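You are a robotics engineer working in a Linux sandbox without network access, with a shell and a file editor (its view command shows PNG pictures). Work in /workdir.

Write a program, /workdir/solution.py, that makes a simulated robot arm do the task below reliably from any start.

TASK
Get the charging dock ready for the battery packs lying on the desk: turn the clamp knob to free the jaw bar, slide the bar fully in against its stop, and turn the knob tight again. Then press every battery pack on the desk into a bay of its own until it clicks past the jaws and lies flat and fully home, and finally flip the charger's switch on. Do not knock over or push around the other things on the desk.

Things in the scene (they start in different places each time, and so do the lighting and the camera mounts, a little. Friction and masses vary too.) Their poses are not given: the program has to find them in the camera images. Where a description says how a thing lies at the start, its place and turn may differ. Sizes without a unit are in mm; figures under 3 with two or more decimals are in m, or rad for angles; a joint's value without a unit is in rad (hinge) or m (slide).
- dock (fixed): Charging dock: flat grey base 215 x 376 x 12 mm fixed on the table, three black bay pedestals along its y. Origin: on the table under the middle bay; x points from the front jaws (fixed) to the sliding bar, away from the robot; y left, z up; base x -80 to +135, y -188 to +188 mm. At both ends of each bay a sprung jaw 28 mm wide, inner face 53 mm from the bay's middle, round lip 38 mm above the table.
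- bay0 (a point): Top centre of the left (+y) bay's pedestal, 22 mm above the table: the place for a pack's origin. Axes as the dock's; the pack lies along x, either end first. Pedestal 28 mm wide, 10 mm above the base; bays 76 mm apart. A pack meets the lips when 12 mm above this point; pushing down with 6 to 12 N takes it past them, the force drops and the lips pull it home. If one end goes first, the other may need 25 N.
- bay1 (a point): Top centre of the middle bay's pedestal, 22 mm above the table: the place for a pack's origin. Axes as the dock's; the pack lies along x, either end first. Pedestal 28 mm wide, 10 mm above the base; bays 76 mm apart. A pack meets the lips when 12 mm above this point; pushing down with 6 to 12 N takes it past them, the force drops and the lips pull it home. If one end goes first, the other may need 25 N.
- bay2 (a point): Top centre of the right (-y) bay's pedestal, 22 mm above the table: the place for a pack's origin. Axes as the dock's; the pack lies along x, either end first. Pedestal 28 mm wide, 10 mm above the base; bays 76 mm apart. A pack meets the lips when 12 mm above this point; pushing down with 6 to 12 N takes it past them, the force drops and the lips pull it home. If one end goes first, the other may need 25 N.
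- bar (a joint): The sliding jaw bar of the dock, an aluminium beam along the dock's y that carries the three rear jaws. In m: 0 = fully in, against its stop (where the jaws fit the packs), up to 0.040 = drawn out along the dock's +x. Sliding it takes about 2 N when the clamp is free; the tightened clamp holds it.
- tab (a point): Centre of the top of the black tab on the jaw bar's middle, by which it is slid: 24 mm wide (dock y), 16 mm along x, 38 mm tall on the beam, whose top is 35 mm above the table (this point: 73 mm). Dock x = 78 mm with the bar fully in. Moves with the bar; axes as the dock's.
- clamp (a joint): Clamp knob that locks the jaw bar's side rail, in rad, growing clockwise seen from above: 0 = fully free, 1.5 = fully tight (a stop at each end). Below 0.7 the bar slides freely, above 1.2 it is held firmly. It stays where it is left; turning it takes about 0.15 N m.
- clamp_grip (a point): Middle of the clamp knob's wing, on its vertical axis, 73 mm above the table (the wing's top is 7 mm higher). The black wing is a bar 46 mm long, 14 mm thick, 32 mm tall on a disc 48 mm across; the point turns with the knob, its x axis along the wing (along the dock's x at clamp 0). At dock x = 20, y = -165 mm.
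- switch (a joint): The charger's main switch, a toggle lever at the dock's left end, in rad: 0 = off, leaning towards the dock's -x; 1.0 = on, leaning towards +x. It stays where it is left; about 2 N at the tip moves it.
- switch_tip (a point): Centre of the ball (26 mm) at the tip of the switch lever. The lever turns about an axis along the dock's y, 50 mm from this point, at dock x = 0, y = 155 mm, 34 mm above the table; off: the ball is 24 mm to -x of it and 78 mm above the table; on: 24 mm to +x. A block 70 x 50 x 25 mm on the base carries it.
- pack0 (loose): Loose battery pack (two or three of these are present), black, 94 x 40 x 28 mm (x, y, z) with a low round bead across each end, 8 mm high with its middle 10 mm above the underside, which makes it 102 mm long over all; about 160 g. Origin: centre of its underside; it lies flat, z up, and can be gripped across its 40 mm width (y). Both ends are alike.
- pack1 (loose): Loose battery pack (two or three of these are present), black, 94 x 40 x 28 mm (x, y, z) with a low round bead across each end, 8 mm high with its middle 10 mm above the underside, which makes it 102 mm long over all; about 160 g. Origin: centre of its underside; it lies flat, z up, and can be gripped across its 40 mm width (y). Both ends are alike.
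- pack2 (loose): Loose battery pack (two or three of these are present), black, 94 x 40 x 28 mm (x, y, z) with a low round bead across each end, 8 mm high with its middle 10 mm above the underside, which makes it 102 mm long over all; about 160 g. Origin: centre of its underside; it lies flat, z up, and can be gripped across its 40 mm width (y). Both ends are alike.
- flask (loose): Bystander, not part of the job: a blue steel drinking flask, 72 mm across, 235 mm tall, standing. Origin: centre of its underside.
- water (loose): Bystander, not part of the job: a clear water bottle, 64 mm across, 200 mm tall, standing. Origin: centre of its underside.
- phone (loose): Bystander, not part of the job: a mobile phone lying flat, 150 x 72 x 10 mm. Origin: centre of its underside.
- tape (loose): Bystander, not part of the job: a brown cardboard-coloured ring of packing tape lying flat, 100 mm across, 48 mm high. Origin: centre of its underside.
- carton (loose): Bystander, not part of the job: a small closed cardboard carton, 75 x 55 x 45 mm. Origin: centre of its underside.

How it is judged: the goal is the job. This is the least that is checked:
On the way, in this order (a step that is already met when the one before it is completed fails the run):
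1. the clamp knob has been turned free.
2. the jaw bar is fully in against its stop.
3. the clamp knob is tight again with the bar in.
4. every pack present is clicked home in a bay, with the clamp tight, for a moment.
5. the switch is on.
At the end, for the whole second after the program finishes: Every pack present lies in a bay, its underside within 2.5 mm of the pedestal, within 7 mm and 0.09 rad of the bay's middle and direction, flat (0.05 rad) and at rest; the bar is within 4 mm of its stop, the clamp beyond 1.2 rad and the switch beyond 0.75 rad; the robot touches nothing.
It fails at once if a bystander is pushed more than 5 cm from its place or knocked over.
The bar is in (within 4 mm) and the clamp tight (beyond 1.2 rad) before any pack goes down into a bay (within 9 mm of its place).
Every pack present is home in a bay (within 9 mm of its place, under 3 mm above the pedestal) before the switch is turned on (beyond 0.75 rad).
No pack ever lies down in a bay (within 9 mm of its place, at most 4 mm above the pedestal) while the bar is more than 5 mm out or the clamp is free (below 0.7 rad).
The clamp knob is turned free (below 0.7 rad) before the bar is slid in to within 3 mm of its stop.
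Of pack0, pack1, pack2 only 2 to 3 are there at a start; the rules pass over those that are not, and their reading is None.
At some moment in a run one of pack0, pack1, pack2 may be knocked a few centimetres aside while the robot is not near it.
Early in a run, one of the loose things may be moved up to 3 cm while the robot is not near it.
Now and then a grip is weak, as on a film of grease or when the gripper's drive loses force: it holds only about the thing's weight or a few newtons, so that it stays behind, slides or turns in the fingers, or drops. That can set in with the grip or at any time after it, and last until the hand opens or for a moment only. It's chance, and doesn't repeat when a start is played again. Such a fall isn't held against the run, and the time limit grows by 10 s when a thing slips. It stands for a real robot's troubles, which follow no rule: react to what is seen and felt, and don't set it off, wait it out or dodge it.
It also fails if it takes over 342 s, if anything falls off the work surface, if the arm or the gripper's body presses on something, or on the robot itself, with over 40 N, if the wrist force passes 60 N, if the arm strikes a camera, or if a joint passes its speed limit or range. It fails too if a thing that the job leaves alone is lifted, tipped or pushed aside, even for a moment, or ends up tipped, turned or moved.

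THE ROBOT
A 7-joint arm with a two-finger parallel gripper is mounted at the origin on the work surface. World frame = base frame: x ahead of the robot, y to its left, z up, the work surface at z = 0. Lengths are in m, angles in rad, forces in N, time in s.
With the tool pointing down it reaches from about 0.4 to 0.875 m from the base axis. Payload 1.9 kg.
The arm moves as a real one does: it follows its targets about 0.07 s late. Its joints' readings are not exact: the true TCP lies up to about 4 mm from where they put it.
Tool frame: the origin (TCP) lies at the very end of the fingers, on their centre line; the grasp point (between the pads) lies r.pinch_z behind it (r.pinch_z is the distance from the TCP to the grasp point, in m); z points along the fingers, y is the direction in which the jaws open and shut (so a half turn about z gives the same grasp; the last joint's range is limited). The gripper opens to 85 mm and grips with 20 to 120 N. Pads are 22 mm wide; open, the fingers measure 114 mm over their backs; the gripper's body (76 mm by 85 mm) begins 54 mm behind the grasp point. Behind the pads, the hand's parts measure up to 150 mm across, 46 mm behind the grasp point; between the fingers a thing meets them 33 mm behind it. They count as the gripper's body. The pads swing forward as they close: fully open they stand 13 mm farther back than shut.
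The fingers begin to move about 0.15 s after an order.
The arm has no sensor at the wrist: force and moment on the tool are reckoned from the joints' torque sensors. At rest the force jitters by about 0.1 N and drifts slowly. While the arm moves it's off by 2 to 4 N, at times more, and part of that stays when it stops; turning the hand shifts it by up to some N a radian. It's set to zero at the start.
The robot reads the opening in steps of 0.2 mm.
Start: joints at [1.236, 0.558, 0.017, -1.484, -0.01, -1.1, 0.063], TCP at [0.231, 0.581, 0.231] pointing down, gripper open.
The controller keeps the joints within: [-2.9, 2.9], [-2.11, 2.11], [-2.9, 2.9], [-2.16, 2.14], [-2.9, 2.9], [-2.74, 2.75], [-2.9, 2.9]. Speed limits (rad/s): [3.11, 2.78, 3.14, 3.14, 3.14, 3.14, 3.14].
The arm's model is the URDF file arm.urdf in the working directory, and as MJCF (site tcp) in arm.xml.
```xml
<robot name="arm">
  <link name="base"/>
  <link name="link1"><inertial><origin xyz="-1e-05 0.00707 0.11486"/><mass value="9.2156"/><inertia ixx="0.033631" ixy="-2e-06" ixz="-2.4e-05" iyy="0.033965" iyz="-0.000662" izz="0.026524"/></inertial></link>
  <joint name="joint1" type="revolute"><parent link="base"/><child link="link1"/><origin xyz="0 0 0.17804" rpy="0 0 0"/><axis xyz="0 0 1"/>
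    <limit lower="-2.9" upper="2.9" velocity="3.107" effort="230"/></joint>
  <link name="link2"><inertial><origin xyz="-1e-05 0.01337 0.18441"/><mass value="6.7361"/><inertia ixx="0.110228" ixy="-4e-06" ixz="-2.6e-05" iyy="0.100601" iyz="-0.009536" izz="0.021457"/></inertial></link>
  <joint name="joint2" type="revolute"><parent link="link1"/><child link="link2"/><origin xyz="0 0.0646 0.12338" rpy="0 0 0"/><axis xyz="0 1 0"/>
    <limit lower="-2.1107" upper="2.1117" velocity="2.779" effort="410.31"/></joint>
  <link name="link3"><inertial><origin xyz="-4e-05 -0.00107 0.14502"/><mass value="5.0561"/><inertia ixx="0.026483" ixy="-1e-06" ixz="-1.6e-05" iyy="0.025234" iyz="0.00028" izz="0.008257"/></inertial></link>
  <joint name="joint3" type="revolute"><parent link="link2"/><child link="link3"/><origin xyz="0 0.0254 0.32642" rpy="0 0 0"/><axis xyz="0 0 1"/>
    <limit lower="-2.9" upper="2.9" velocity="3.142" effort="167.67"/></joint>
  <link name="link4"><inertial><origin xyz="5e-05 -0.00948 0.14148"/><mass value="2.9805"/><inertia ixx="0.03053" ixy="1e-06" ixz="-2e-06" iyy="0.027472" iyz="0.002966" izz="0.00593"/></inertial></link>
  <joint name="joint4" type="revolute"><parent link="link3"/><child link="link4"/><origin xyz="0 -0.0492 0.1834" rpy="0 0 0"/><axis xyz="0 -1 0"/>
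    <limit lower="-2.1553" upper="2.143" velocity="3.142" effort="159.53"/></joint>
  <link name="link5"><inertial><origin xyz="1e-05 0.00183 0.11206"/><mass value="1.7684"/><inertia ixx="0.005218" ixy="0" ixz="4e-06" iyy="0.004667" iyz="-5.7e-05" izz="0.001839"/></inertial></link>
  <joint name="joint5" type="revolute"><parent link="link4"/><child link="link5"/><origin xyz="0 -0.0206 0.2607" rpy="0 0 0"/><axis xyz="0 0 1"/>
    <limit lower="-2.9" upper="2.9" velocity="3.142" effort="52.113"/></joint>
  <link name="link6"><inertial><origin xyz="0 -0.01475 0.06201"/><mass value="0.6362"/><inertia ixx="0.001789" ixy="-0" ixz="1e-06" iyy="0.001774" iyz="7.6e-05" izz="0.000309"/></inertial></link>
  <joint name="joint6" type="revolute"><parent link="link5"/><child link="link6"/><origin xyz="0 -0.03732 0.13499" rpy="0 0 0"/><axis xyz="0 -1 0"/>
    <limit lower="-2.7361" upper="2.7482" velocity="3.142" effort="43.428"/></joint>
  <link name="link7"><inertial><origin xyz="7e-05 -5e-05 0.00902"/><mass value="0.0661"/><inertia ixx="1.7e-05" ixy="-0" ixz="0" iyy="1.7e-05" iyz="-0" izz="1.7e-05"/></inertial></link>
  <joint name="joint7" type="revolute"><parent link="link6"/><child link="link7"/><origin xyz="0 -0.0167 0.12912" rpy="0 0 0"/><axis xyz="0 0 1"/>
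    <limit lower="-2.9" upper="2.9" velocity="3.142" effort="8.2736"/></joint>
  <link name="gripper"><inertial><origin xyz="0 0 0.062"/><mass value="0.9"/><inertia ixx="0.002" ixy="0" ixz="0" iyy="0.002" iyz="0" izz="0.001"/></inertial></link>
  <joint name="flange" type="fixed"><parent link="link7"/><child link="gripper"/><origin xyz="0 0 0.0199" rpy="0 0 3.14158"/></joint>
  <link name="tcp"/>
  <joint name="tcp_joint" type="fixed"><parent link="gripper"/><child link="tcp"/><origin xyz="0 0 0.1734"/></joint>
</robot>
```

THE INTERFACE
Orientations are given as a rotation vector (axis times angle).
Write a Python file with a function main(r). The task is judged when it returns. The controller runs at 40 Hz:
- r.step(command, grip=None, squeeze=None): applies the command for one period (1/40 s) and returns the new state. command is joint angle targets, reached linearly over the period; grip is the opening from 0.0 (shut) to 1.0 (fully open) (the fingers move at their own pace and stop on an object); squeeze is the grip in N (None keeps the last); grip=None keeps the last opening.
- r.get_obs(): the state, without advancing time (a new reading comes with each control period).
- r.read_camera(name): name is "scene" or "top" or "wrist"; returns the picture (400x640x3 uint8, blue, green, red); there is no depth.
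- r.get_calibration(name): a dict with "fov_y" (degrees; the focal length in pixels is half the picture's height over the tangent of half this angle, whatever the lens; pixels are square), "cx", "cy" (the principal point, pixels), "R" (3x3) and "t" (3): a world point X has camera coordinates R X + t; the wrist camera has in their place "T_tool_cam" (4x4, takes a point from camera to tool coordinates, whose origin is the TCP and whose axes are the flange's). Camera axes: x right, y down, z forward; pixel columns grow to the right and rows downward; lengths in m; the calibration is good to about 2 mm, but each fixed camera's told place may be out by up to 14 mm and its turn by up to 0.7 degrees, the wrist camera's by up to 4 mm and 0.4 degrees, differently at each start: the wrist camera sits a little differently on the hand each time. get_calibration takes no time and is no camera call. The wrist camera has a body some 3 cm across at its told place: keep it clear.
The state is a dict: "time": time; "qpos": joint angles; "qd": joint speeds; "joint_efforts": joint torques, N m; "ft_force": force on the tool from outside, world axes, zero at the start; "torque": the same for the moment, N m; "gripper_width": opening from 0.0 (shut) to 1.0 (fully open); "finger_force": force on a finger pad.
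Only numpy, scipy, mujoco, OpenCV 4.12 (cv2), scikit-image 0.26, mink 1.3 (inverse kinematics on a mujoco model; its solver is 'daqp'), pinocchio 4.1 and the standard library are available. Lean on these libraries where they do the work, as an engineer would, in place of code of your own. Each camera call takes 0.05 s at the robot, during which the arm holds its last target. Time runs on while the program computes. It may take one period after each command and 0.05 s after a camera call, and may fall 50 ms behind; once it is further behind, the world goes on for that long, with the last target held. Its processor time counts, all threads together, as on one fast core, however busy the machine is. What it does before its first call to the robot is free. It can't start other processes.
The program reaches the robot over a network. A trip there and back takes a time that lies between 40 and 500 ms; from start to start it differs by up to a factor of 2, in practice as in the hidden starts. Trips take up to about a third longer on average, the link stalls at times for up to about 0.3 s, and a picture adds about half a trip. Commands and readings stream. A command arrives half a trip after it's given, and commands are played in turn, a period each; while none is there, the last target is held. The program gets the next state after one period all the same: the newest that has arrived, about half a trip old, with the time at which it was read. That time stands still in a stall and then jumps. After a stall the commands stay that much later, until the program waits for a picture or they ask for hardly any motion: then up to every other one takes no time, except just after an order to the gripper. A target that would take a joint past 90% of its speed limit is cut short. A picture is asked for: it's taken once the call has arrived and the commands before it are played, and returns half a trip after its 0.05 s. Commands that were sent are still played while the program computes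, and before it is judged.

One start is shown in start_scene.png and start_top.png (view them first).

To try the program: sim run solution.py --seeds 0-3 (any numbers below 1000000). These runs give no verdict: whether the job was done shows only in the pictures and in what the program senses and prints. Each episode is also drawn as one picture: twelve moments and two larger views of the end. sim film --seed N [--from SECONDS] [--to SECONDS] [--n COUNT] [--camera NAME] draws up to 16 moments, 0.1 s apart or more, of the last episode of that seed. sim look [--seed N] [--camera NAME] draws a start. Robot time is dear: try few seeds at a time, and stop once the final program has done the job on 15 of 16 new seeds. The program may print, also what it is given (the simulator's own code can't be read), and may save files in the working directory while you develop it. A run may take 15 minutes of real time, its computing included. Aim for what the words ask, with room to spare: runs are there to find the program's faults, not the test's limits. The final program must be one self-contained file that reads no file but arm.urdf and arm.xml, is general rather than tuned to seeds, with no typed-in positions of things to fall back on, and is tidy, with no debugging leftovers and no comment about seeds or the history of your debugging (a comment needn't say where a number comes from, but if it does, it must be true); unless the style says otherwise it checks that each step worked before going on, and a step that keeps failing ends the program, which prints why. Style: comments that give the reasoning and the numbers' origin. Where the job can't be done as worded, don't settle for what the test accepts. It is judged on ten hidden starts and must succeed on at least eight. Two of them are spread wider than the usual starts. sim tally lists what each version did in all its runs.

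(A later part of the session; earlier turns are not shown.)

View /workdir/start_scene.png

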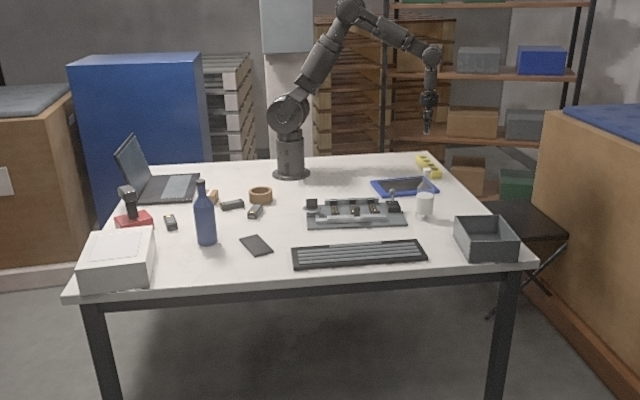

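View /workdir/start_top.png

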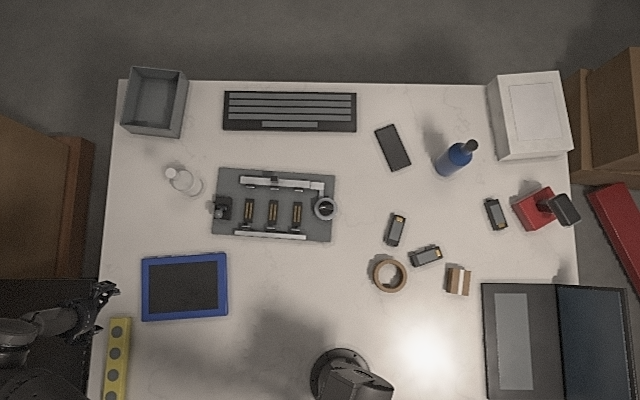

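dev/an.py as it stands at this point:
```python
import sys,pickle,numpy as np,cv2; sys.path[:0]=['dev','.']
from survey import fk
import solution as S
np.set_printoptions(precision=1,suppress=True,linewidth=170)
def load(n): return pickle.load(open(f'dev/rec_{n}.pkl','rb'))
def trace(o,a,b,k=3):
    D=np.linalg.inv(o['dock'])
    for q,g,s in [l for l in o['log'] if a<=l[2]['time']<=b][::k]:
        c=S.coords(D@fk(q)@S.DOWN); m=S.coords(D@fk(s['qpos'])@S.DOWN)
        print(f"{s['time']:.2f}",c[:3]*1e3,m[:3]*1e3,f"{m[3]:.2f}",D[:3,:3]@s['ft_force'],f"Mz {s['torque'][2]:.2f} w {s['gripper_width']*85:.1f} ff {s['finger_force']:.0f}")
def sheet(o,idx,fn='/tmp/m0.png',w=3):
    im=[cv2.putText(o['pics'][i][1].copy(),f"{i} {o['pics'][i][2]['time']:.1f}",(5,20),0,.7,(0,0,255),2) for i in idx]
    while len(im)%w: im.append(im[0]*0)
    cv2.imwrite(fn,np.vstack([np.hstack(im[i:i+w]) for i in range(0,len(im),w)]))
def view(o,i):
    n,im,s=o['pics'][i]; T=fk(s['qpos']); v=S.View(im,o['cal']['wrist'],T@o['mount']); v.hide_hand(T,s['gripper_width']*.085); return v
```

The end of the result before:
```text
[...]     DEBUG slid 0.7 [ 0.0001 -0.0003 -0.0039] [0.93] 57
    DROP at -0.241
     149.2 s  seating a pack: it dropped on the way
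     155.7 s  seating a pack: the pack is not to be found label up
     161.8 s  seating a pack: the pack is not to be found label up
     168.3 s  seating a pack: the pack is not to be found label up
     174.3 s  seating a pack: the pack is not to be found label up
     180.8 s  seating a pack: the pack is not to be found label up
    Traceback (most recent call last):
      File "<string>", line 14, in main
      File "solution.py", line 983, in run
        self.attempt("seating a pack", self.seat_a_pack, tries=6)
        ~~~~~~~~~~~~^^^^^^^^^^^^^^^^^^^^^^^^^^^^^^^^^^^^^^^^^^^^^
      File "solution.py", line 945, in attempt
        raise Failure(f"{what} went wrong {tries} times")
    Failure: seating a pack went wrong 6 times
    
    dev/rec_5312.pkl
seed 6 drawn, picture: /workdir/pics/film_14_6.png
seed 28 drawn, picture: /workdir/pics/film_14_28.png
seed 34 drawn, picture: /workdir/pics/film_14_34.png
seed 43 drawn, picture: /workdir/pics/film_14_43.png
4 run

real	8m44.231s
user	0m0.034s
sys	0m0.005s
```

```bash
cd /workdir; python -c "
import sys,glob,os; sys.path.insert(0,'dev')
from an import *
ims=[]
for n,ts in [(5312,(155.7,)),(1808,(198.3,210)),(5185,(67.3,159.4))]:
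    o=load(n); T=np.array([p[2]['time'] for p in o['pics']])
    for t in ts:
        i=np.abs(T-t).argmin(); print(n,i); ims.append(np.hstack([o['pics'][j][1] for j in(i-2,i-1,i)]))
cv2.imwrite('/tmp/m0.png',np.vstack(ims))
print([(round(l[2]['time'],1),int(np.linalg.norm(l[2]['ft_force']))) for l in o['log'][::3] if np.linalg.norm(l[2]['ft_force'])>22])
trace(o,75,82,8)
trace(load(1808),112,132,20)"
```

View /tmp/m0.png

```text
5312 37
1808 46
1808 48
5185 15
5185 37
[(18.3, 22), (21.3, 25), (21.3, 25), (21.4, 24), (40.6, 27), (40.7, 27), (40.8, 31), (40.8, 31), (40.9, 22), (41.0, 24), (42.3, 23), (42.4, 30), (42.4, 35), (42.5, 41), (42.6, 40), (42.6, 40), (42.7, 40)]
75.02 [ -55.2 -238.5    9.3] [ -55.1 -238.5    9. ] -0.74 [ 1.1 -6.8 -0.4] Mz 1.23 w 60.1 ff 0
75.22 [ -55.2 -238.5    9.3] [ -55.1 -238.5    9. ] -0.74 [ 1.2 -6.9 -0.4] Mz 1.24 w 59.4 ff 0
75.42 [ -55.2 -238.5    9.3] [ -55.  -238.5    9.1] -0.74 [ 0.1 -4.4  9.8] Mz 1.11 w 39.5 ff 20
75.61 [ -55.2 -238.5    9.3] [ -55.  -238.5    9.1] -0.74 [ 0.2 -3.7 11.3] Mz 1.13 w 39.5 ff 21
76.12 [ -55.2 -238.4   10. ] [ -55.1 -238.5    9. ] -0.74 [ 1.  -6.  -1.7] Mz 1.07 w 39.6 ff 11
76.33 [ -55.2 -238.4   12.6] [ -54.9 -238.5    9.2] -0.74 [ 0.3 -5.5 -1.9] Mz 1.00 w 39.6 ff 11
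76.53 [ -55.2 -238.5   14.3] [ -54.4 -238.1   12.5] -0.75 [ 1.  -6.5 -1.7] Mz 1.19 w 38.5 ff 57
76.72 [ -55.2 -238.4   16.7] [ -54.4 -238.1   14.3] -0.74 [-0.  -5.8 -2. ] Mz 0.98 w 38.5 ff 57
76.92 [ -55.2 -238.4   19.5] [ -54.7 -238.5   17.4] -0.74 [ 0.3 -6.9 -2.5] Mz 1.23 w 38.5 ff 57
77.12 [ -55.2 -238.5   22.3] [ -54.7 -238.4   20.4] -0.74 [ 1.2 -5.7 -1.7] Mz 1.05 w 38.5 ff 57
77.32 [ -55.2 -238.4   25.1] [ -54.8 -238.4   23.2] -0.74 [ 1.1 -6.  -2.2] Mz 1.08 w 38.5 ff 57
77.52 [ -55.2 -238.4   27.9] [ -54.8 -238.5   26. ] -0.74 [ 0.2 -5.  -2.1] Mz 0.89 w 38.5 ff 57
77.72 [ -55.2 -238.5   30.7] [ -54.8 -238.5   28.9] -0.74 [ 0.9 -5.1 -1.1] Mz 0.92 w 38.5 ff 57
77.92 [ -55.2 -238.4   33.4] [ -54.8 -238.5   31.6] -0.74 [ 1.4 -6.  -1.8] Mz 1.11 w 38.5 ff 57
78.12 [ -55.2 -238.4   36.2] [ -54.8 -238.5   34.5] -0.74 [ 1.7 -6.2 -1.8] Mz 1.12 w 38.5 ff 57
78.33 [ -55.2 -238.5   39. ] [ -54.8 -238.5   37.3] -0.74 [ 1.5 -6.7 -2.2] Mz 1.21 w 38.5 ff 57
78.53 [ -55.2 -238.4   41.8] [ -54.9 -238.5   40.1] -0.74 [ 1.3 -5.8 -2.1] Mz 1.07 w 38.5 ff 57
78.72 [ -55.2 -238.4   44.6] [ -55.7 -238.3   42.7] -0.74 [ 0.4 -5.6 -1.2] Mz 1.01 w 38.5 ff 57
78.92 [ -55.2 -238.4   47.4] [ -56.  -238.2   45.3] -0.74 [ 0.8 -6.3 -1.5] Mz 1.12 w 38.5 ff 57
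79.12 [ -55.2 -238.4   50.1] [ -56.  -238.4   48.2] -0.74 [ 0.9 -6.6 -1.7] Mz 1.18 w 38.5 ff 57
79.32 [ -55.2 -238.4   52.9] [ -56.1 -238.6   51. ] -0.74 [ 0.1 -6.4 -1.8] Mz 1.15 w 38.5 ff 57
79.53 [ -55.2 -238.5   54.4] [ -56.2 -238.9   53.9] -0.74 [ 0.1 -6.7 -2.3] Mz 1.22 w 38.5 ff 57
79.72 [ -55.2 -238.4   70. ] [ -57.2 -239.3   56.2] -0.74 [ 1.1 -5.4 -2.8] Mz 1.00 w 38.5 ff 57
79.92 [ -55.2 -238.5   71.8] [ -55.1 -238.7   73.9] -0.74 [ 2.1 -4.7 -0.4] Mz 0.91 w 38.5 ff 57
80.12 [ -55.2 -238.5   71.8] [ -54.6 -237.6   73.9] -0.74 [ 1.2 -5.3 -1.1] Mz 0.97 w 38.5 ff 57
80.32 [ -55.2 -238.5   71.8] [ -55.4 -237.5   72.3] -0.74 [ 0.9 -5.5 -1. ] Mz 1.00 w 38.5 ff 57
80.53 [ -55.2 -238.5   71.8] [ -55.9 -238.2   71.8] -0.74 [ 1.1 -6.5 -0.7] Mz 1.15 w 38.5 ff 57
80.94 [ -55.2 -238.4   71.8] [ -56.  -238.3   71.6] -0.74 [ 1.4 -6.6 -0.8] Mz 1.20 w 38.5 ff 57
81.14 [ -56.3 -237.    71.8] [ -56.1 -238.3   71.5] -0.74 [ 1.4 -6.6 -1. ] Mz 1.21 w 38.5 ff 57
81.34 [ -60.  -231.6   71.8] [ -57.9 -236.2   71.1] -0.70 [ 0.3 -5.4 -1.7] Mz 0.92 w 38.5 ff 57
81.54 [ -66.  -217.    71.8] [ -62.6 -228.8   71.2] -0.62 [ 1.2 -6.4 -1.5] Mz 1.09 w 38.5 ff 57
81.73 [ -69.7 -179.    71.8] [ -68.7 -210.1   71.2] -0.47 [ 1.2 -5.1 -1.7] Mz 0.77 w 38.5 ff 57
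81.94 [ -63.5 -127.6   71.8] [ -70.5 -165.2   70.7] -0.26 [ 1.9 -4.3 -1.9] Mz 0.82 w 38.5 ff 57
112.03 [-0.7 -0.4 72.7] [-0.7 -0.2 75.5] 0.00 [-0.3  0.3 -1.4] Mz 0.05 w 60.1 ff 0
112.53 [-0.5 -0.4 65.7] [-0.6 -0.1 68.3] 0.00 [ 0.5  1.1 -0.4] Mz 0.01 w 60.1 ff 0
113.03 [-0.3 -0.4 58.7] [-0.5  0.  61.3] 0.00 [ 1.9  1.4 -0.2] Mz -0.14 w 60.1 ff 0
113.53 [-0.1 -0.4 51.7] [-0.2 -0.4 54.5] 0.00 [ 0.3  1.5 -0.7] Mz 0.02 w 60.1 ff 0
114.03 [ 0.2 -0.4 44.7] [ 0.1 -0.5 47.4] 0.00 [0.9 1.7 0.6] Mz -0.05 w 60.1 ff 0
114.53 [ 0.2 -0.4 41.5] [ 0.1 -1.1 41.2] 0.00 [1.  0.4 0.1] Mz -0.10 w 60.1 ff 0
115.03 [ 0.2 -0.4 41.5] [ 0.1 -1.1 41.2] 0.00 [1.  0.3 0.1] Mz -0.12 w 60.1 ff 0
115.53 [ 0.2 -0.4 41.5] [ 0.1 -1.1 41.3] 0.00 [1.  0.3 0.2] Mz -0.08 w 60.1 ff 0
116.03 [ 0.2 -0.4 41.5] [ 0.1 -1.1 41.3] 0.00 [0.9 0.2 0.2] Mz -0.09 w 60.1 ff 0
116.53 [ 0.2 -0.4 41.5] [ 0.1 -0.8 41.2] 0.00 [ 1.4 -0.9  2.8] Mz -0.05 w 39.3 ff 25
117.33 [ 0.2 -0.4 43.5] [ 0.1 -0.8 41.2] 0.00 [ 1.5 -1.   2.9] Mz -0.06 w 39.3 ff 25
117.82 [ 0.2 -0.4 49. ] [-0.3 -0.2 46.1] 0.00 [ 0.6  0.1 -1.8] Mz -0.05 w 38.7 ff 57
118.33 [ 0.2 -0.4 55.9] [-2.4 -0.9 51.7] 0.00 [ 1.3  0.9 -1.4] Mz -0.11 w 38.7 ff 57
118.83 [ 0.2 -0.4 62.9] [-0.  -0.3 59.3] 0.00 [ 0.1  1.  -1.7] Mz 0.03 w 38.7 ff 57
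119.32 [ 0.2 -0.4 69.8] [ 0.2 -0.3 66.1] 0.00 [ 0.5  0.4 -1. ] Mz -0.04 w 39.5 ff 18
120.05 [ 0.2 -0.4 70.9] [ 0.5 -0.3 71.3] 0.00 [ 0.8  1.1 -2.6] Mz -0.03 w 39.5 ff 18
120.54 [ 0.6 -0.  70.9] [ 3.4  0.6 71.4] 0.00 [ 0.5  1.2 -2.3] Mz 0.02 w 39.5 ff 18
121.04 [ 0.6 -0.  70.9] [ 1.2  0.5 71. ] 0.01 [-0.  -0.1 -1.1] Mz 0.00 w 39.5 ff 18
121.76 [ 0.6 -0.  69.5] [ 0.7 -0.  71. ] 0.01 [-0.   1.1 -1.3] Mz 0.03 w 39.5 ff 18
122.27 [ 0.6 -0.  62.5] [ 0.9  0.1 65.9] 0.01 [ 0.5 -0.1 -1.6] Mz -0.06 w 39.5 ff 18
122.74 [ 0.7 -0.  55.6] [ 0.7 -0.1 58.6] 0.01 [ 0.3  0.9 -2.1] Mz -0.01 w 39.5 ff 18
123.27 [ 0.6 -0.  51.4] [ 0.5 -0.  51.3] 0.01 [ 0.6  0.7 -1.3] Mz -0.03 w 39.5 ff 18
123.77 [ 0.6 -0.  50.2] [ 0.8  0.1 51. ] 0.01 [ 0.2 -0.3 -1.2] Mz -0.02 w 39.5 ff 18
124.26 [ 0.7 -0.  48.2] [ 0.8 -0.1 49. ] 0.01 [ 0.8  0.6 -1.4] Mz -0.05 w 39.5 ff 18
124.77 [ 0.7 -0.  46.2] [ 0.6 -0.1 46.9] 0.01 [ 0.2  0.9 -1.5] Mz -0.01 w 39.5 ff 18
125.27 [ 0.6 -0.  44.2] [ 1.1  0.  45.1] 0.01 [-0.   0.3 -0. ] Mz -0.06 w 39.5 ff 17
125.77 [ 0.6 -0.  42.2] [ 0.5 -0.1 43. ] 0.01 [1.8 2.6 1.3] Mz -0.14 w 39.5 ff 18
126.27 [ 0.6 -0.  40.3] [ 0.6 -0.  41. ] 0.01 [1.5 0.9 0.8] Mz -0.14 w 39.5 ff 18
126.76 [ 0.7 -0.  38.3] [ 0.6  0.  39. ] 0.01 [ 1.   0.5 -0.1] Mz -0.07 w 39.5 ff 18
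127.27 [ 0.7 -0.  36.3] [ 0.7 -0.3 37.1] 0.01 [0.2 0.8 1.4] Mz 0.00 w 39.5 ff 18
127.75 [ 0.6 -0.  34.3] [ 0.6 -0.3 35.1] 0.01 [0.  0.5 0.9] Mz -0.02 w 39.6 ff 18
128.27 [ 0.6 -0.  33.4] [ 0.4 -0.  33.3] 0.01 [ 0.8 -0.5  0.8] Mz -0.10 w 39.6 ff 18
128.77 [ 0.6 -0.  32.3] [ 0.7  0.1 32.9] 0.01 [0.3 0.1 1.4] Mz -0.05 w 39.6 ff 18
129.27 [ 0.6 -0.  31.2] [ 1.   0.  31.7] 0.01 [0.1 0.6 0.9] Mz -0.01 w 39.6 ff 18
129.77 [ 0.6 -0.  30.1] [ 0.3 -0.1 30.7] 0.01 [1.1 2.9 1.2] Mz -0.01 w 39.6 ff 18
130.27 [ 0.6 -0.  28.9] [ 0.5 -0.1 29.3] 0.01 [0.1 0.9 0.8] Mz 0.00 w 39.6 ff 18
130.77 [ 0.6 -0.  27.6] [ 0.8  0.  28.1] 0.01 [-0.3  0.4  0.8] Mz 0.05 w 39.6 ff 18
131.26 [ 0.6 -0.  26.4] [ 1.   0.1 27. ] 0.01 [-0.1  0.4  1.1] Mz 0.02 w 39.6 ff 18
131.77 [ 0.6 -0.  25.4] [ 0.3 -0.1 25.5] 0.01 [0.4 2.  2.1] Mz -0.01 w 39.6 ff 18
```

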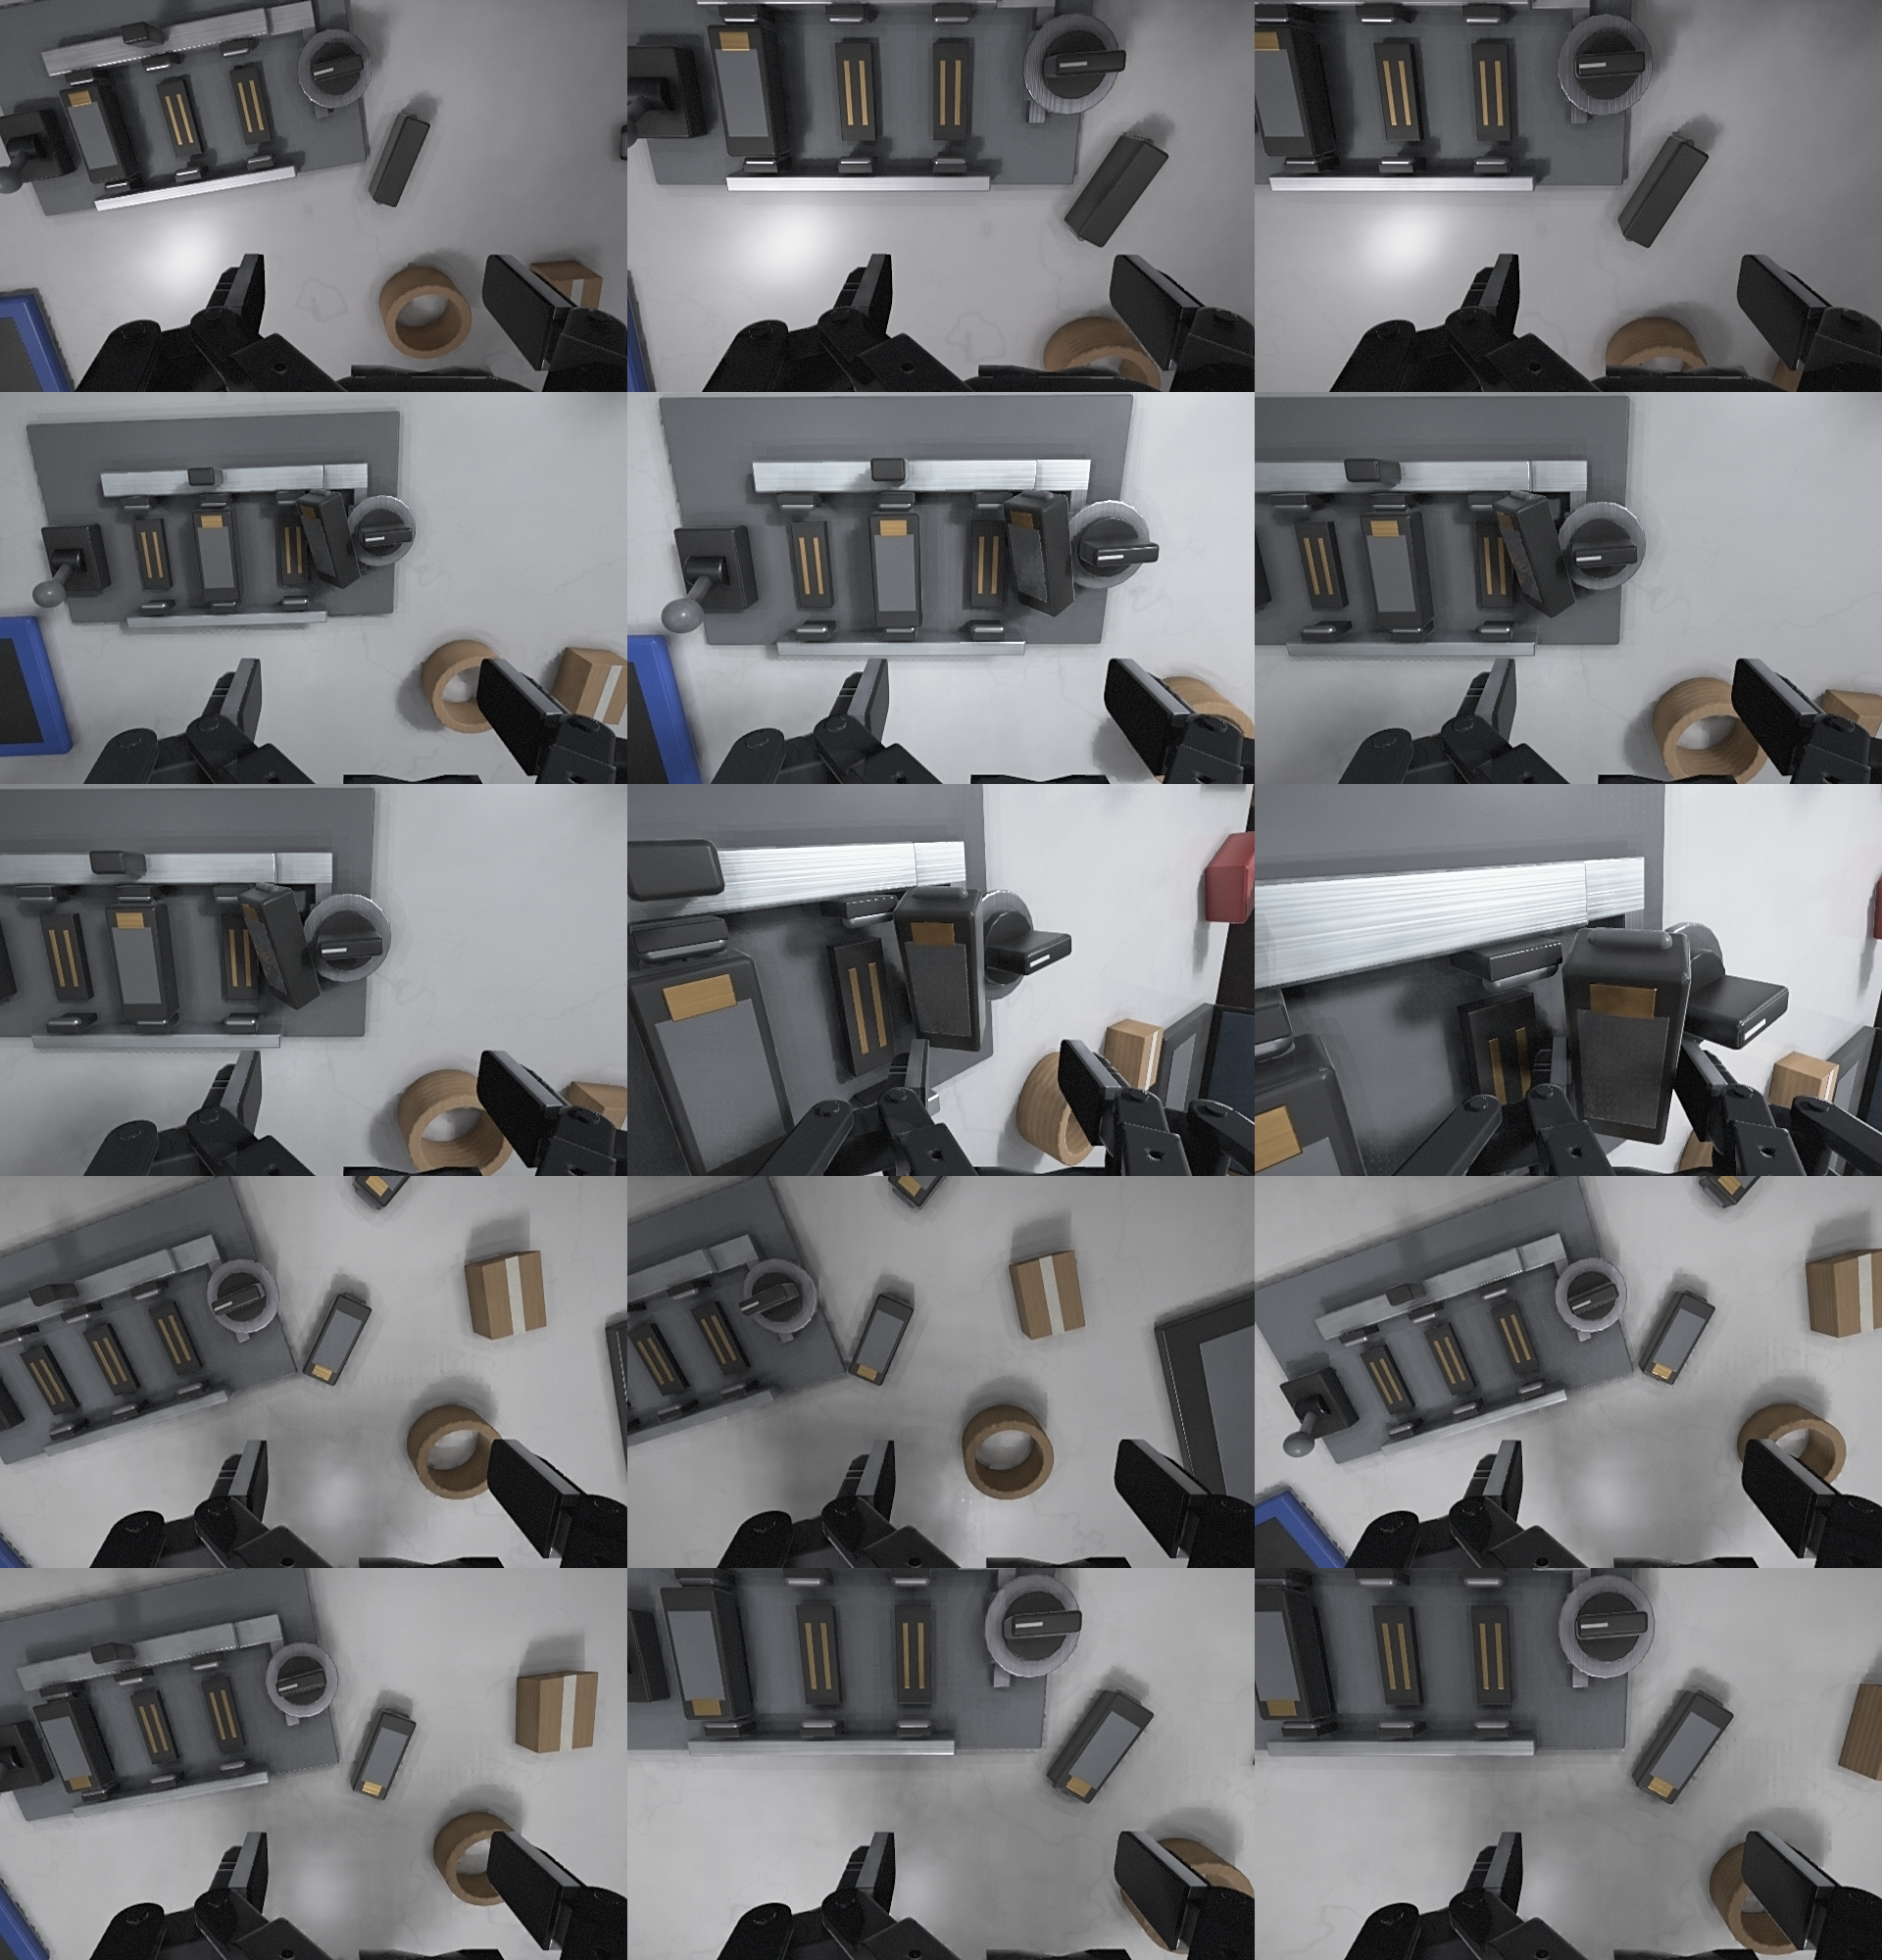

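```bash
cd /workdir; python -c "
import sys,glob,os; sys.path.insert(0,'dev')
from an import *
o=load(5185)
trace(o,39.4,43,4)
L=[l for l in o['log'] if 39.8<l[2]['time']<43]
for l in L[::8]: print(round(l[2]['time'],2),(l[0]-L[0][0])*1e3,(l[2]['qpos']-L[0][0])*1e3,l[2]['joint_efforts']-L[0][2]['joint_efforts'])
trace(o,76.2,76.6,1)
for f in glob.glob('dev/rec_*.pkl'):
    o=load(f[8:-4]); sq=20; t0=0; ev=[]; n=0
    for q,k,s in o['log']:
        if 'squeeze' in k: sq=k['squeeze']; ts=s['time']
        if k.get('grip')==0: t0=s['time']; n+=1
        if t0 and s['time']>ts+.5 and 1<s['finger_force']<.7*sq: ev.append((round(t0),round(s['time']-t0,1),round(s['finger_force'])))
    d={}
    for e in ev: d.setdefault(e[0],[]).append(e[1:])
    print(f,n,{k:(v[0],v[-1]) for k,v in d.items() if len(v)>2})
"
```

```text
39.40 [  20.4 -164.5   58. ] [  20.4 -164.5   58. ] -0.10 [ 1.  -4.1 -0.3] Mz 0.62 w 35.5 ff 0
39.50 [  20.4 -164.5   58. ] [  20.4 -164.5   58. ] -0.10 [ 0.9 -4.1 -0.2] Mz 0.61 w 21.5 ff 0
39.60 [  20.4 -164.5   58. ] [  20.4 -164.7   58. ] -0.09 [-1.5 -5.2  4.7] Mz 0.57 w 13.4 ff 25
39.70 [  20.4 -164.5   58. ] [  20.4 -164.7   58.1] -0.09 [-1.6 -5.4  1.2] Mz 0.58 w 13.4 ff 25
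39.79 [  20.4 -164.5   58. ] [  20.4 -164.7   58.1] -0.09 [-1.6 -5.3  1.1] Mz 0.60 w 13.4 ff 25
39.90 [  20.4 -164.5   58. ] [  20.4 -164.7   58.1] -0.09 [-1.5 -5.4  1.1] Mz 0.59 w 13.4 ff 25
39.99 [  20.4 -164.5   58. ] [  20.4 -164.7   58.1] -0.10 [-1.3 -5.3  1. ] Mz 0.74 w 13.4 ff 25
40.10 [  20.4 -164.6   58. ] [  20.4 -164.7   58.1] -0.11 [-0.7 -5.   1.7] Mz 0.78 w 13.4 ff 25
40.20 [  20.3 -164.6   58. ] [  20.4 -164.7   58.1] -0.13 [-0.8 -4.9  1.7] Mz 0.72 w 13.4 ff 25
40.30 [  20.3 -164.6   58. ] [  20.4 -164.8   58.1] -0.16 [ 0.1 -0.9  0.3] Mz 0.68 w 13.4 ff 25
40.40 [  20.4 -164.6   58. ] [  20.3 -164.8   58.1] -0.21 [ 6.3 -3.2 -8. ] Mz 0.80 w 13.4 ff 24
40.49 [  20.4 -164.6   57.9] [  20.2 -164.8   58.2] -0.26 [  9.8  -4.9 -14.9] Mz 0.99 w 13.4 ff 23
40.60 [  20.5 -164.6   57.8] [  20.2 -164.8   58.3] -0.33 [ 12.7  -5.5 -22.9] Mz 0.98 w 13.4 ff 22
40.70 [  20.6 -164.6   57.6] [  20.  -164.8   58.4] -0.40 [ 13.8  -6.9 -23.3] Mz 1.17 w 13.4 ff 22
40.75 [  20.7 -164.6   57.5] [  20.  -164.8   58.4] -0.44 [ 13.3  -7.2 -27.4] Mz 1.04 w 13.4 ff 21
40.90 [  20.7 -164.6   57.3] [  19.9 -164.8   58.4] -0.53 [ 14.9  -5.6 -16. ] Mz 1.03 w 13.4 ff 23
41.00 [  20.8 -164.7   57.2] [  19.9 -164.8   58.4] -0.59 [ 16.1  -7.4 -17.5] Mz 1.23 w 13.4 ff 22
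41.10 [  20.9 -164.7   57.1] [  19.9 -164.9   58.3] -0.67 [11.2 -5.8 -9.8] Mz 1.11 w 13.4 ff 23
41.20 [  21.  -164.7   57. ] [  20.  -164.9   58.3] -0.76 [ 9.5 -4.6 -4.1] Mz 1.13 w 13.4 ff 24
41.30 [  21.1 -164.7   57. ] [  20.  -164.9   58.3] -0.85 [ 7.8 -5.2 -0.8] Mz 1.29 w 13.4 ff 24
41.39 [  21.1 -164.7   57. ] [  20.  -164.9   58.3] -0.93 [ 6.8 -5.6  0.2] Mz 1.41 w 13.4 ff 25
41.50 [  21.2 -164.7   57. ] [  19.9 -164.9   58.3] -1.02 [ 5.8 -5.3 -0.3] Mz 1.34 w 13.4 ff 25
41.60 [  21.2 -164.7   57. ] [  19.9 -164.9   58.3] -1.11 [ 5.5 -4.9  0.3] Mz 1.26 w 13.4 ff 25
41.70 [  21.2 -164.7   57. ] [  19.9 -164.9   58.2] -1.18 [ 6.1 -4.8  0.5] Mz 1.18 w 13.4 ff 25
41.80 [  21.3 -164.8   57. ] [  19.9 -164.9   58.2] -1.26 [ 4.6 -4.6  0.6] Mz 1.18 w 13.4 ff 25
41.89 [  21.3 -164.8   57. ] [  19.9 -164.9   58.2] -1.32 [ 3.6 -6.8 -0.4] Mz 1.58 w 13.4 ff 25
41.99 [  21.3 -164.8   57. ] [  19.9 -164.9   58.3] -1.37 [ 3.2 -5.6 -0.2] Mz 1.38 w 13.4 ff 25
42.09 [  21.3 -164.8   57. ] [  20.  -164.9   58.2] -1.42 [-0.  -6.8  4.3] Mz 1.18 w 13.4 ff 25
42.20 [  21.3 -164.8   57. ] [  20.1 -164.9   58.1] -1.46 [-4.7 -7.5 13.7] Mz 1.43 w 13.4 ff 27
42.30 [  21.3 -164.8   57.1] [  20.1 -164.9   58.1] -1.49 [-7.7 -6.3 24. ] Mz 1.45 w 13.4 ff 28
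42.40 [  21.3 -164.8   57.1] [  20.2 -164.9   58. ] -1.50 [-8.3 -5.5 29. ] Mz 1.36 w 13.4 ff 29
42.50 [  21.3 -164.8   57.1] [  20.2 -164.9   57.9] -1.50 [-11.8  -4.5  39.5] Mz 1.34 w 13.5 ff 30
42.60 [  21.3 -164.8   57.1] [  20.2 -165.    57.9] -1.50 [-11.7  -4.5  38.4] Mz 1.32 w 13.5 ff 30
42.70 [  21.3 -164.8   57.1] [  20.2 -165.    57.9] -1.50 [-11.6  -4.5  38.4] Mz 1.33 w 13.5 ff 30
42.80 [  21.3 -164.8   57.1] [  20.3 -164.9   57.8] -1.50 [ 0.2 -7.5  1.2] Mz 1.23 w 21.7 ff 0
42.90 [  21.3 -164.8   57.1] [  20.3 -164.7   57.7] -1.50 [-0.9 -7.7  0.8] Mz 1.24 w 36.6 ff 0
43.00 [  21.3 -164.8   57.1] [  20.5 -164.    57.6] -1.50 [-1.5 -7.   0.9] Mz 1.26 w 51.4 ff 0
39.83 [0. 0. 0. 0. 0. 0. 0.] [ 0.  -0.1 -0.3  0.  -0.2 -0.  -0.6] [0. 0. 0. 0. 0. 0. 0.]
40.02 [ 2.4  0.7 -3.3  1.   3.8 -0.4 24.4] [ 0.  -0.1 -0.3  0.  -0.2 -0.   3.7] [ 3.2  1.5 -1.8  0.4  0.6 -0.2  0.2]
40.23 [ 6.7  1.9 -9.2  2.9 10.5 -1.1 89.3] [ 0.  -0.1 -0.3  0.  -0.2 -0.  43.2] [ 23.2  12.1 -20.1   5.8   6.8  -0.7   0.1]
40.42 [ 11.    3.2 -14.9   4.9  17.1  -1.8 192.9] [  1.9  -0.   -3.6   0.1   4.7   0.9 121.9] [ 26.4  19.7 -23.8  10.5   7.9  -1.7   0.2]
40.62 [ 14.6   4.9 -19.8   6.8  22.8  -2.1 329. ] [  5.7   0.1  -8.9   0.1  10.9   2.8 237.6] [ 26.9  29.4 -23.9  14.5   8.4  -3.2   0.4]
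40.75 [ 17.2   6.6 -23.4   8.3  27.   -2.  488.9] [  7.8   0.1 -11.7   0.2  14.2   3.4 325.4] [ 27.1  35.5 -23.8  17.4   8.5  -3.6   0.6]
41.02 [ 18.6   7.9 -25.5   9.4  29.5  -1.9 662.5] [ 10.6   0.5 -15.5   0.3  18.3   4.7 492.7] [ 27.1  41.4 -23.8  20.4   8.9  -4.4   0.7]
41.23 [ 18.9   8.4 -26.   10.   30.   -1.9 838.8] [ 12.3   1.4 -17.9   1.2  21.2   4.7 665.1] [ 26.2  42.5 -22.5  20.1   9.1  -4.3   0.9]
41.42 [  17.9    8.3  -24.6    9.8   28.4   -1.8 1006.3] [ 12.7   1.6 -18.5   1.4  21.8   4.7 841. ] [ 25.3  42.8 -21.9  22.2   8.6  -3.7   0.7]
41.62 [  15.6    7.7  -21.6    9.    25.    -1.6 1154.5] [  12.7    1.6  -18.5    1.4   21.8    4.7 1008.2] [ 20.5  40.6 -17.2  21.1   7.6  -3.9   1. ]
41.82 [  12.3    6.8  -17.2    7.7   19.9   -1.1 1273.6] [  12.7    1.6  -18.5    1.4   21.8    4.6 1150.1] [11.4 36.8 -9.9 19.4  4.7 -3.4  0.7]
42.02 [   8.1    5.6  -11.6    5.9   13.4   -0.5 1356.2] [  12.7    1.6  -18.5    1.4   21.8    4.6 1274.3] [-1.  29.8  2.4 16.6  1.  -3.2  0.9]
42.22 [   3.3    4.    -5.2    3.8    6.     0.1 1396.8] [  10.     1.5  -14.4    1.2   16.3    3.4 1353.6] [-0.2 22.7  2.8 13.2  0.8 -1.7  0.9]
42.42 [   2.     3.5   -3.5    3.2    4.1    0.2 1400. ] [   5.5    1.3   -8.4    1.3    9.1    1.3 1395.4] [-1.2 12.2  3.2  7.7  0.5 -0.4  0.7]
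42.62 [   2.     3.5   -3.5    3.2    4.1    0.2 1400. ] [   3.8    1.2   -6.3    1.2    6.9    0.4 1400. ] [ 0.1 13.2  2.5  7.   0.6 -0.1  0.7]
42.83 [   2.     3.5   -3.5    3.2    4.1    0.2 1400. ] [   3.8    1.7   -6.2    1.2    6.9    0.8 1400.8] [-0.  13.5  2.7  7.3  0.6 -0.   0.5]
76.22 [ -55.2 -238.4   11.3] [ -55.1 -238.5    9. ] -0.74 [ 1.  -5.9 -1.7] Mz 1.06 w 39.6 ff 11
76.25 [ -55.2 -238.4   11.6] [ -55.1 -238.5    9. ] -0.74 [ 1.  -5.8 -1.9] Mz 1.05 w 39.6 ff 11
76.28 [ -55.2 -238.4   12. ] [ -55.1 -238.5    9. ] -0.74 [ 1.  -5.9 -1.8] Mz 1.06 w 39.6 ff 11
76.30 [ -55.2 -238.4   12.3] [ -55.  -238.5    9.1] -0.74 [ 0.8 -5.5 -2.2] Mz 1.04 w 39.6 ff 11
76.33 [ -55.2 -238.4   12.6] [ -54.9 -238.5    9.2] -0.74 [ 0.3 -5.5 -1.9] Mz 1.00 w 39.6 ff 11
76.35 [ -55.2 -238.5   13. ] [ -54.8 -238.5    9.4] -0.74 [-0.1 -6.  -2.1] Mz 1.05 w 39.6 ff 11
76.38 [ -55.2 -238.5   13.3] [ -54.6 -238.5    9.7] -0.75 [ 1.1 -6.2 -1.7] Mz 1.10 w 39.6 ff 11
76.39 [ -55.2 -238.5   13.6] [ -54.4 -238.5   10. ] -0.75 [ 0.8 -6.3 -1.4] Mz 1.06 w 39.6 ff 11
76.42 [ -55.2 -238.5   14. ] [ -54.4 -238.2   10.5] -0.75 [ 0.4 -6.  -1.3] Mz 1.06 w 39.6 ff 11
76.45 [ -55.2 -238.5   14.3] [ -54.4 -238.1   11. ] -0.75 [-0.2 -6.  -2.4] Mz 1.07 w 39.3 ff 25
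76.47 [ -55.2 -238.5   14.3] [ -54.4 -238.1   11.4] -0.75 [-0.6 -6.2 -2.6] Mz 1.07 w 39.3 ff 25
76.50 [ -55.2 -238.5   14.3] [ -54.4 -238.1   12. ] -0.75 [ 0.5 -6.7 -2. ] Mz 1.18 w 39.3 ff 25
76.53 [ -55.2 -238.5   14.3] [ -54.4 -238.1   12.5] -0.75 [ 1.  -6.5 -1.7] Mz 1.19 w 38.5 ff 57
76.55 [ -55.2 -238.5   14.3] [ -54.3 -238.1   13. ] -0.74 [ 0.8 -6.5 -1.6] Mz 1.17 w 38.5 ff 57
76.57 [ -55.2 -238.5   14.7] [ -54.3 -238.1   13.3] -0.74 [ 1.2 -6.4 -1.7] Mz 1.16 w 38.5 ff 57
76.60 [ -55.2 -238.5   15. ] [ -54.2 -238.2   13.7] -0.74 [ 1.2 -6.  -1.4] Mz 1.09 w 38.5 ff 57
dev/rec_5035.pkl 9 {85: ((1.2, 13), (1.5, 11)), 151: ((4.6, 2), (7.8, 4))}
dev/rec_1808.pkl 12 {116: ((3.1, 26), (15.8, 18)), 278: ((4.6, 3), (7.7, 2))}
dev/rec_5185.pkl 11 {75: ((1.0, 12), (1.4, 11)), 226: ((4.5, 3), (7.5, 3))}
dev/rec_5970.pkl 10 {173: ((5.9, 4), (8.9, 5))}
dev/rec_6308.pkl 10 {204: ((4.5, 3), (7.6, 1))}
dev/rec_5312.pkl 8 {}
dev/rec_5542.pkl 6 {60: ((0.6, 10), (1.5, 4))}
dev/rec_7955.pkl 11 {}
```

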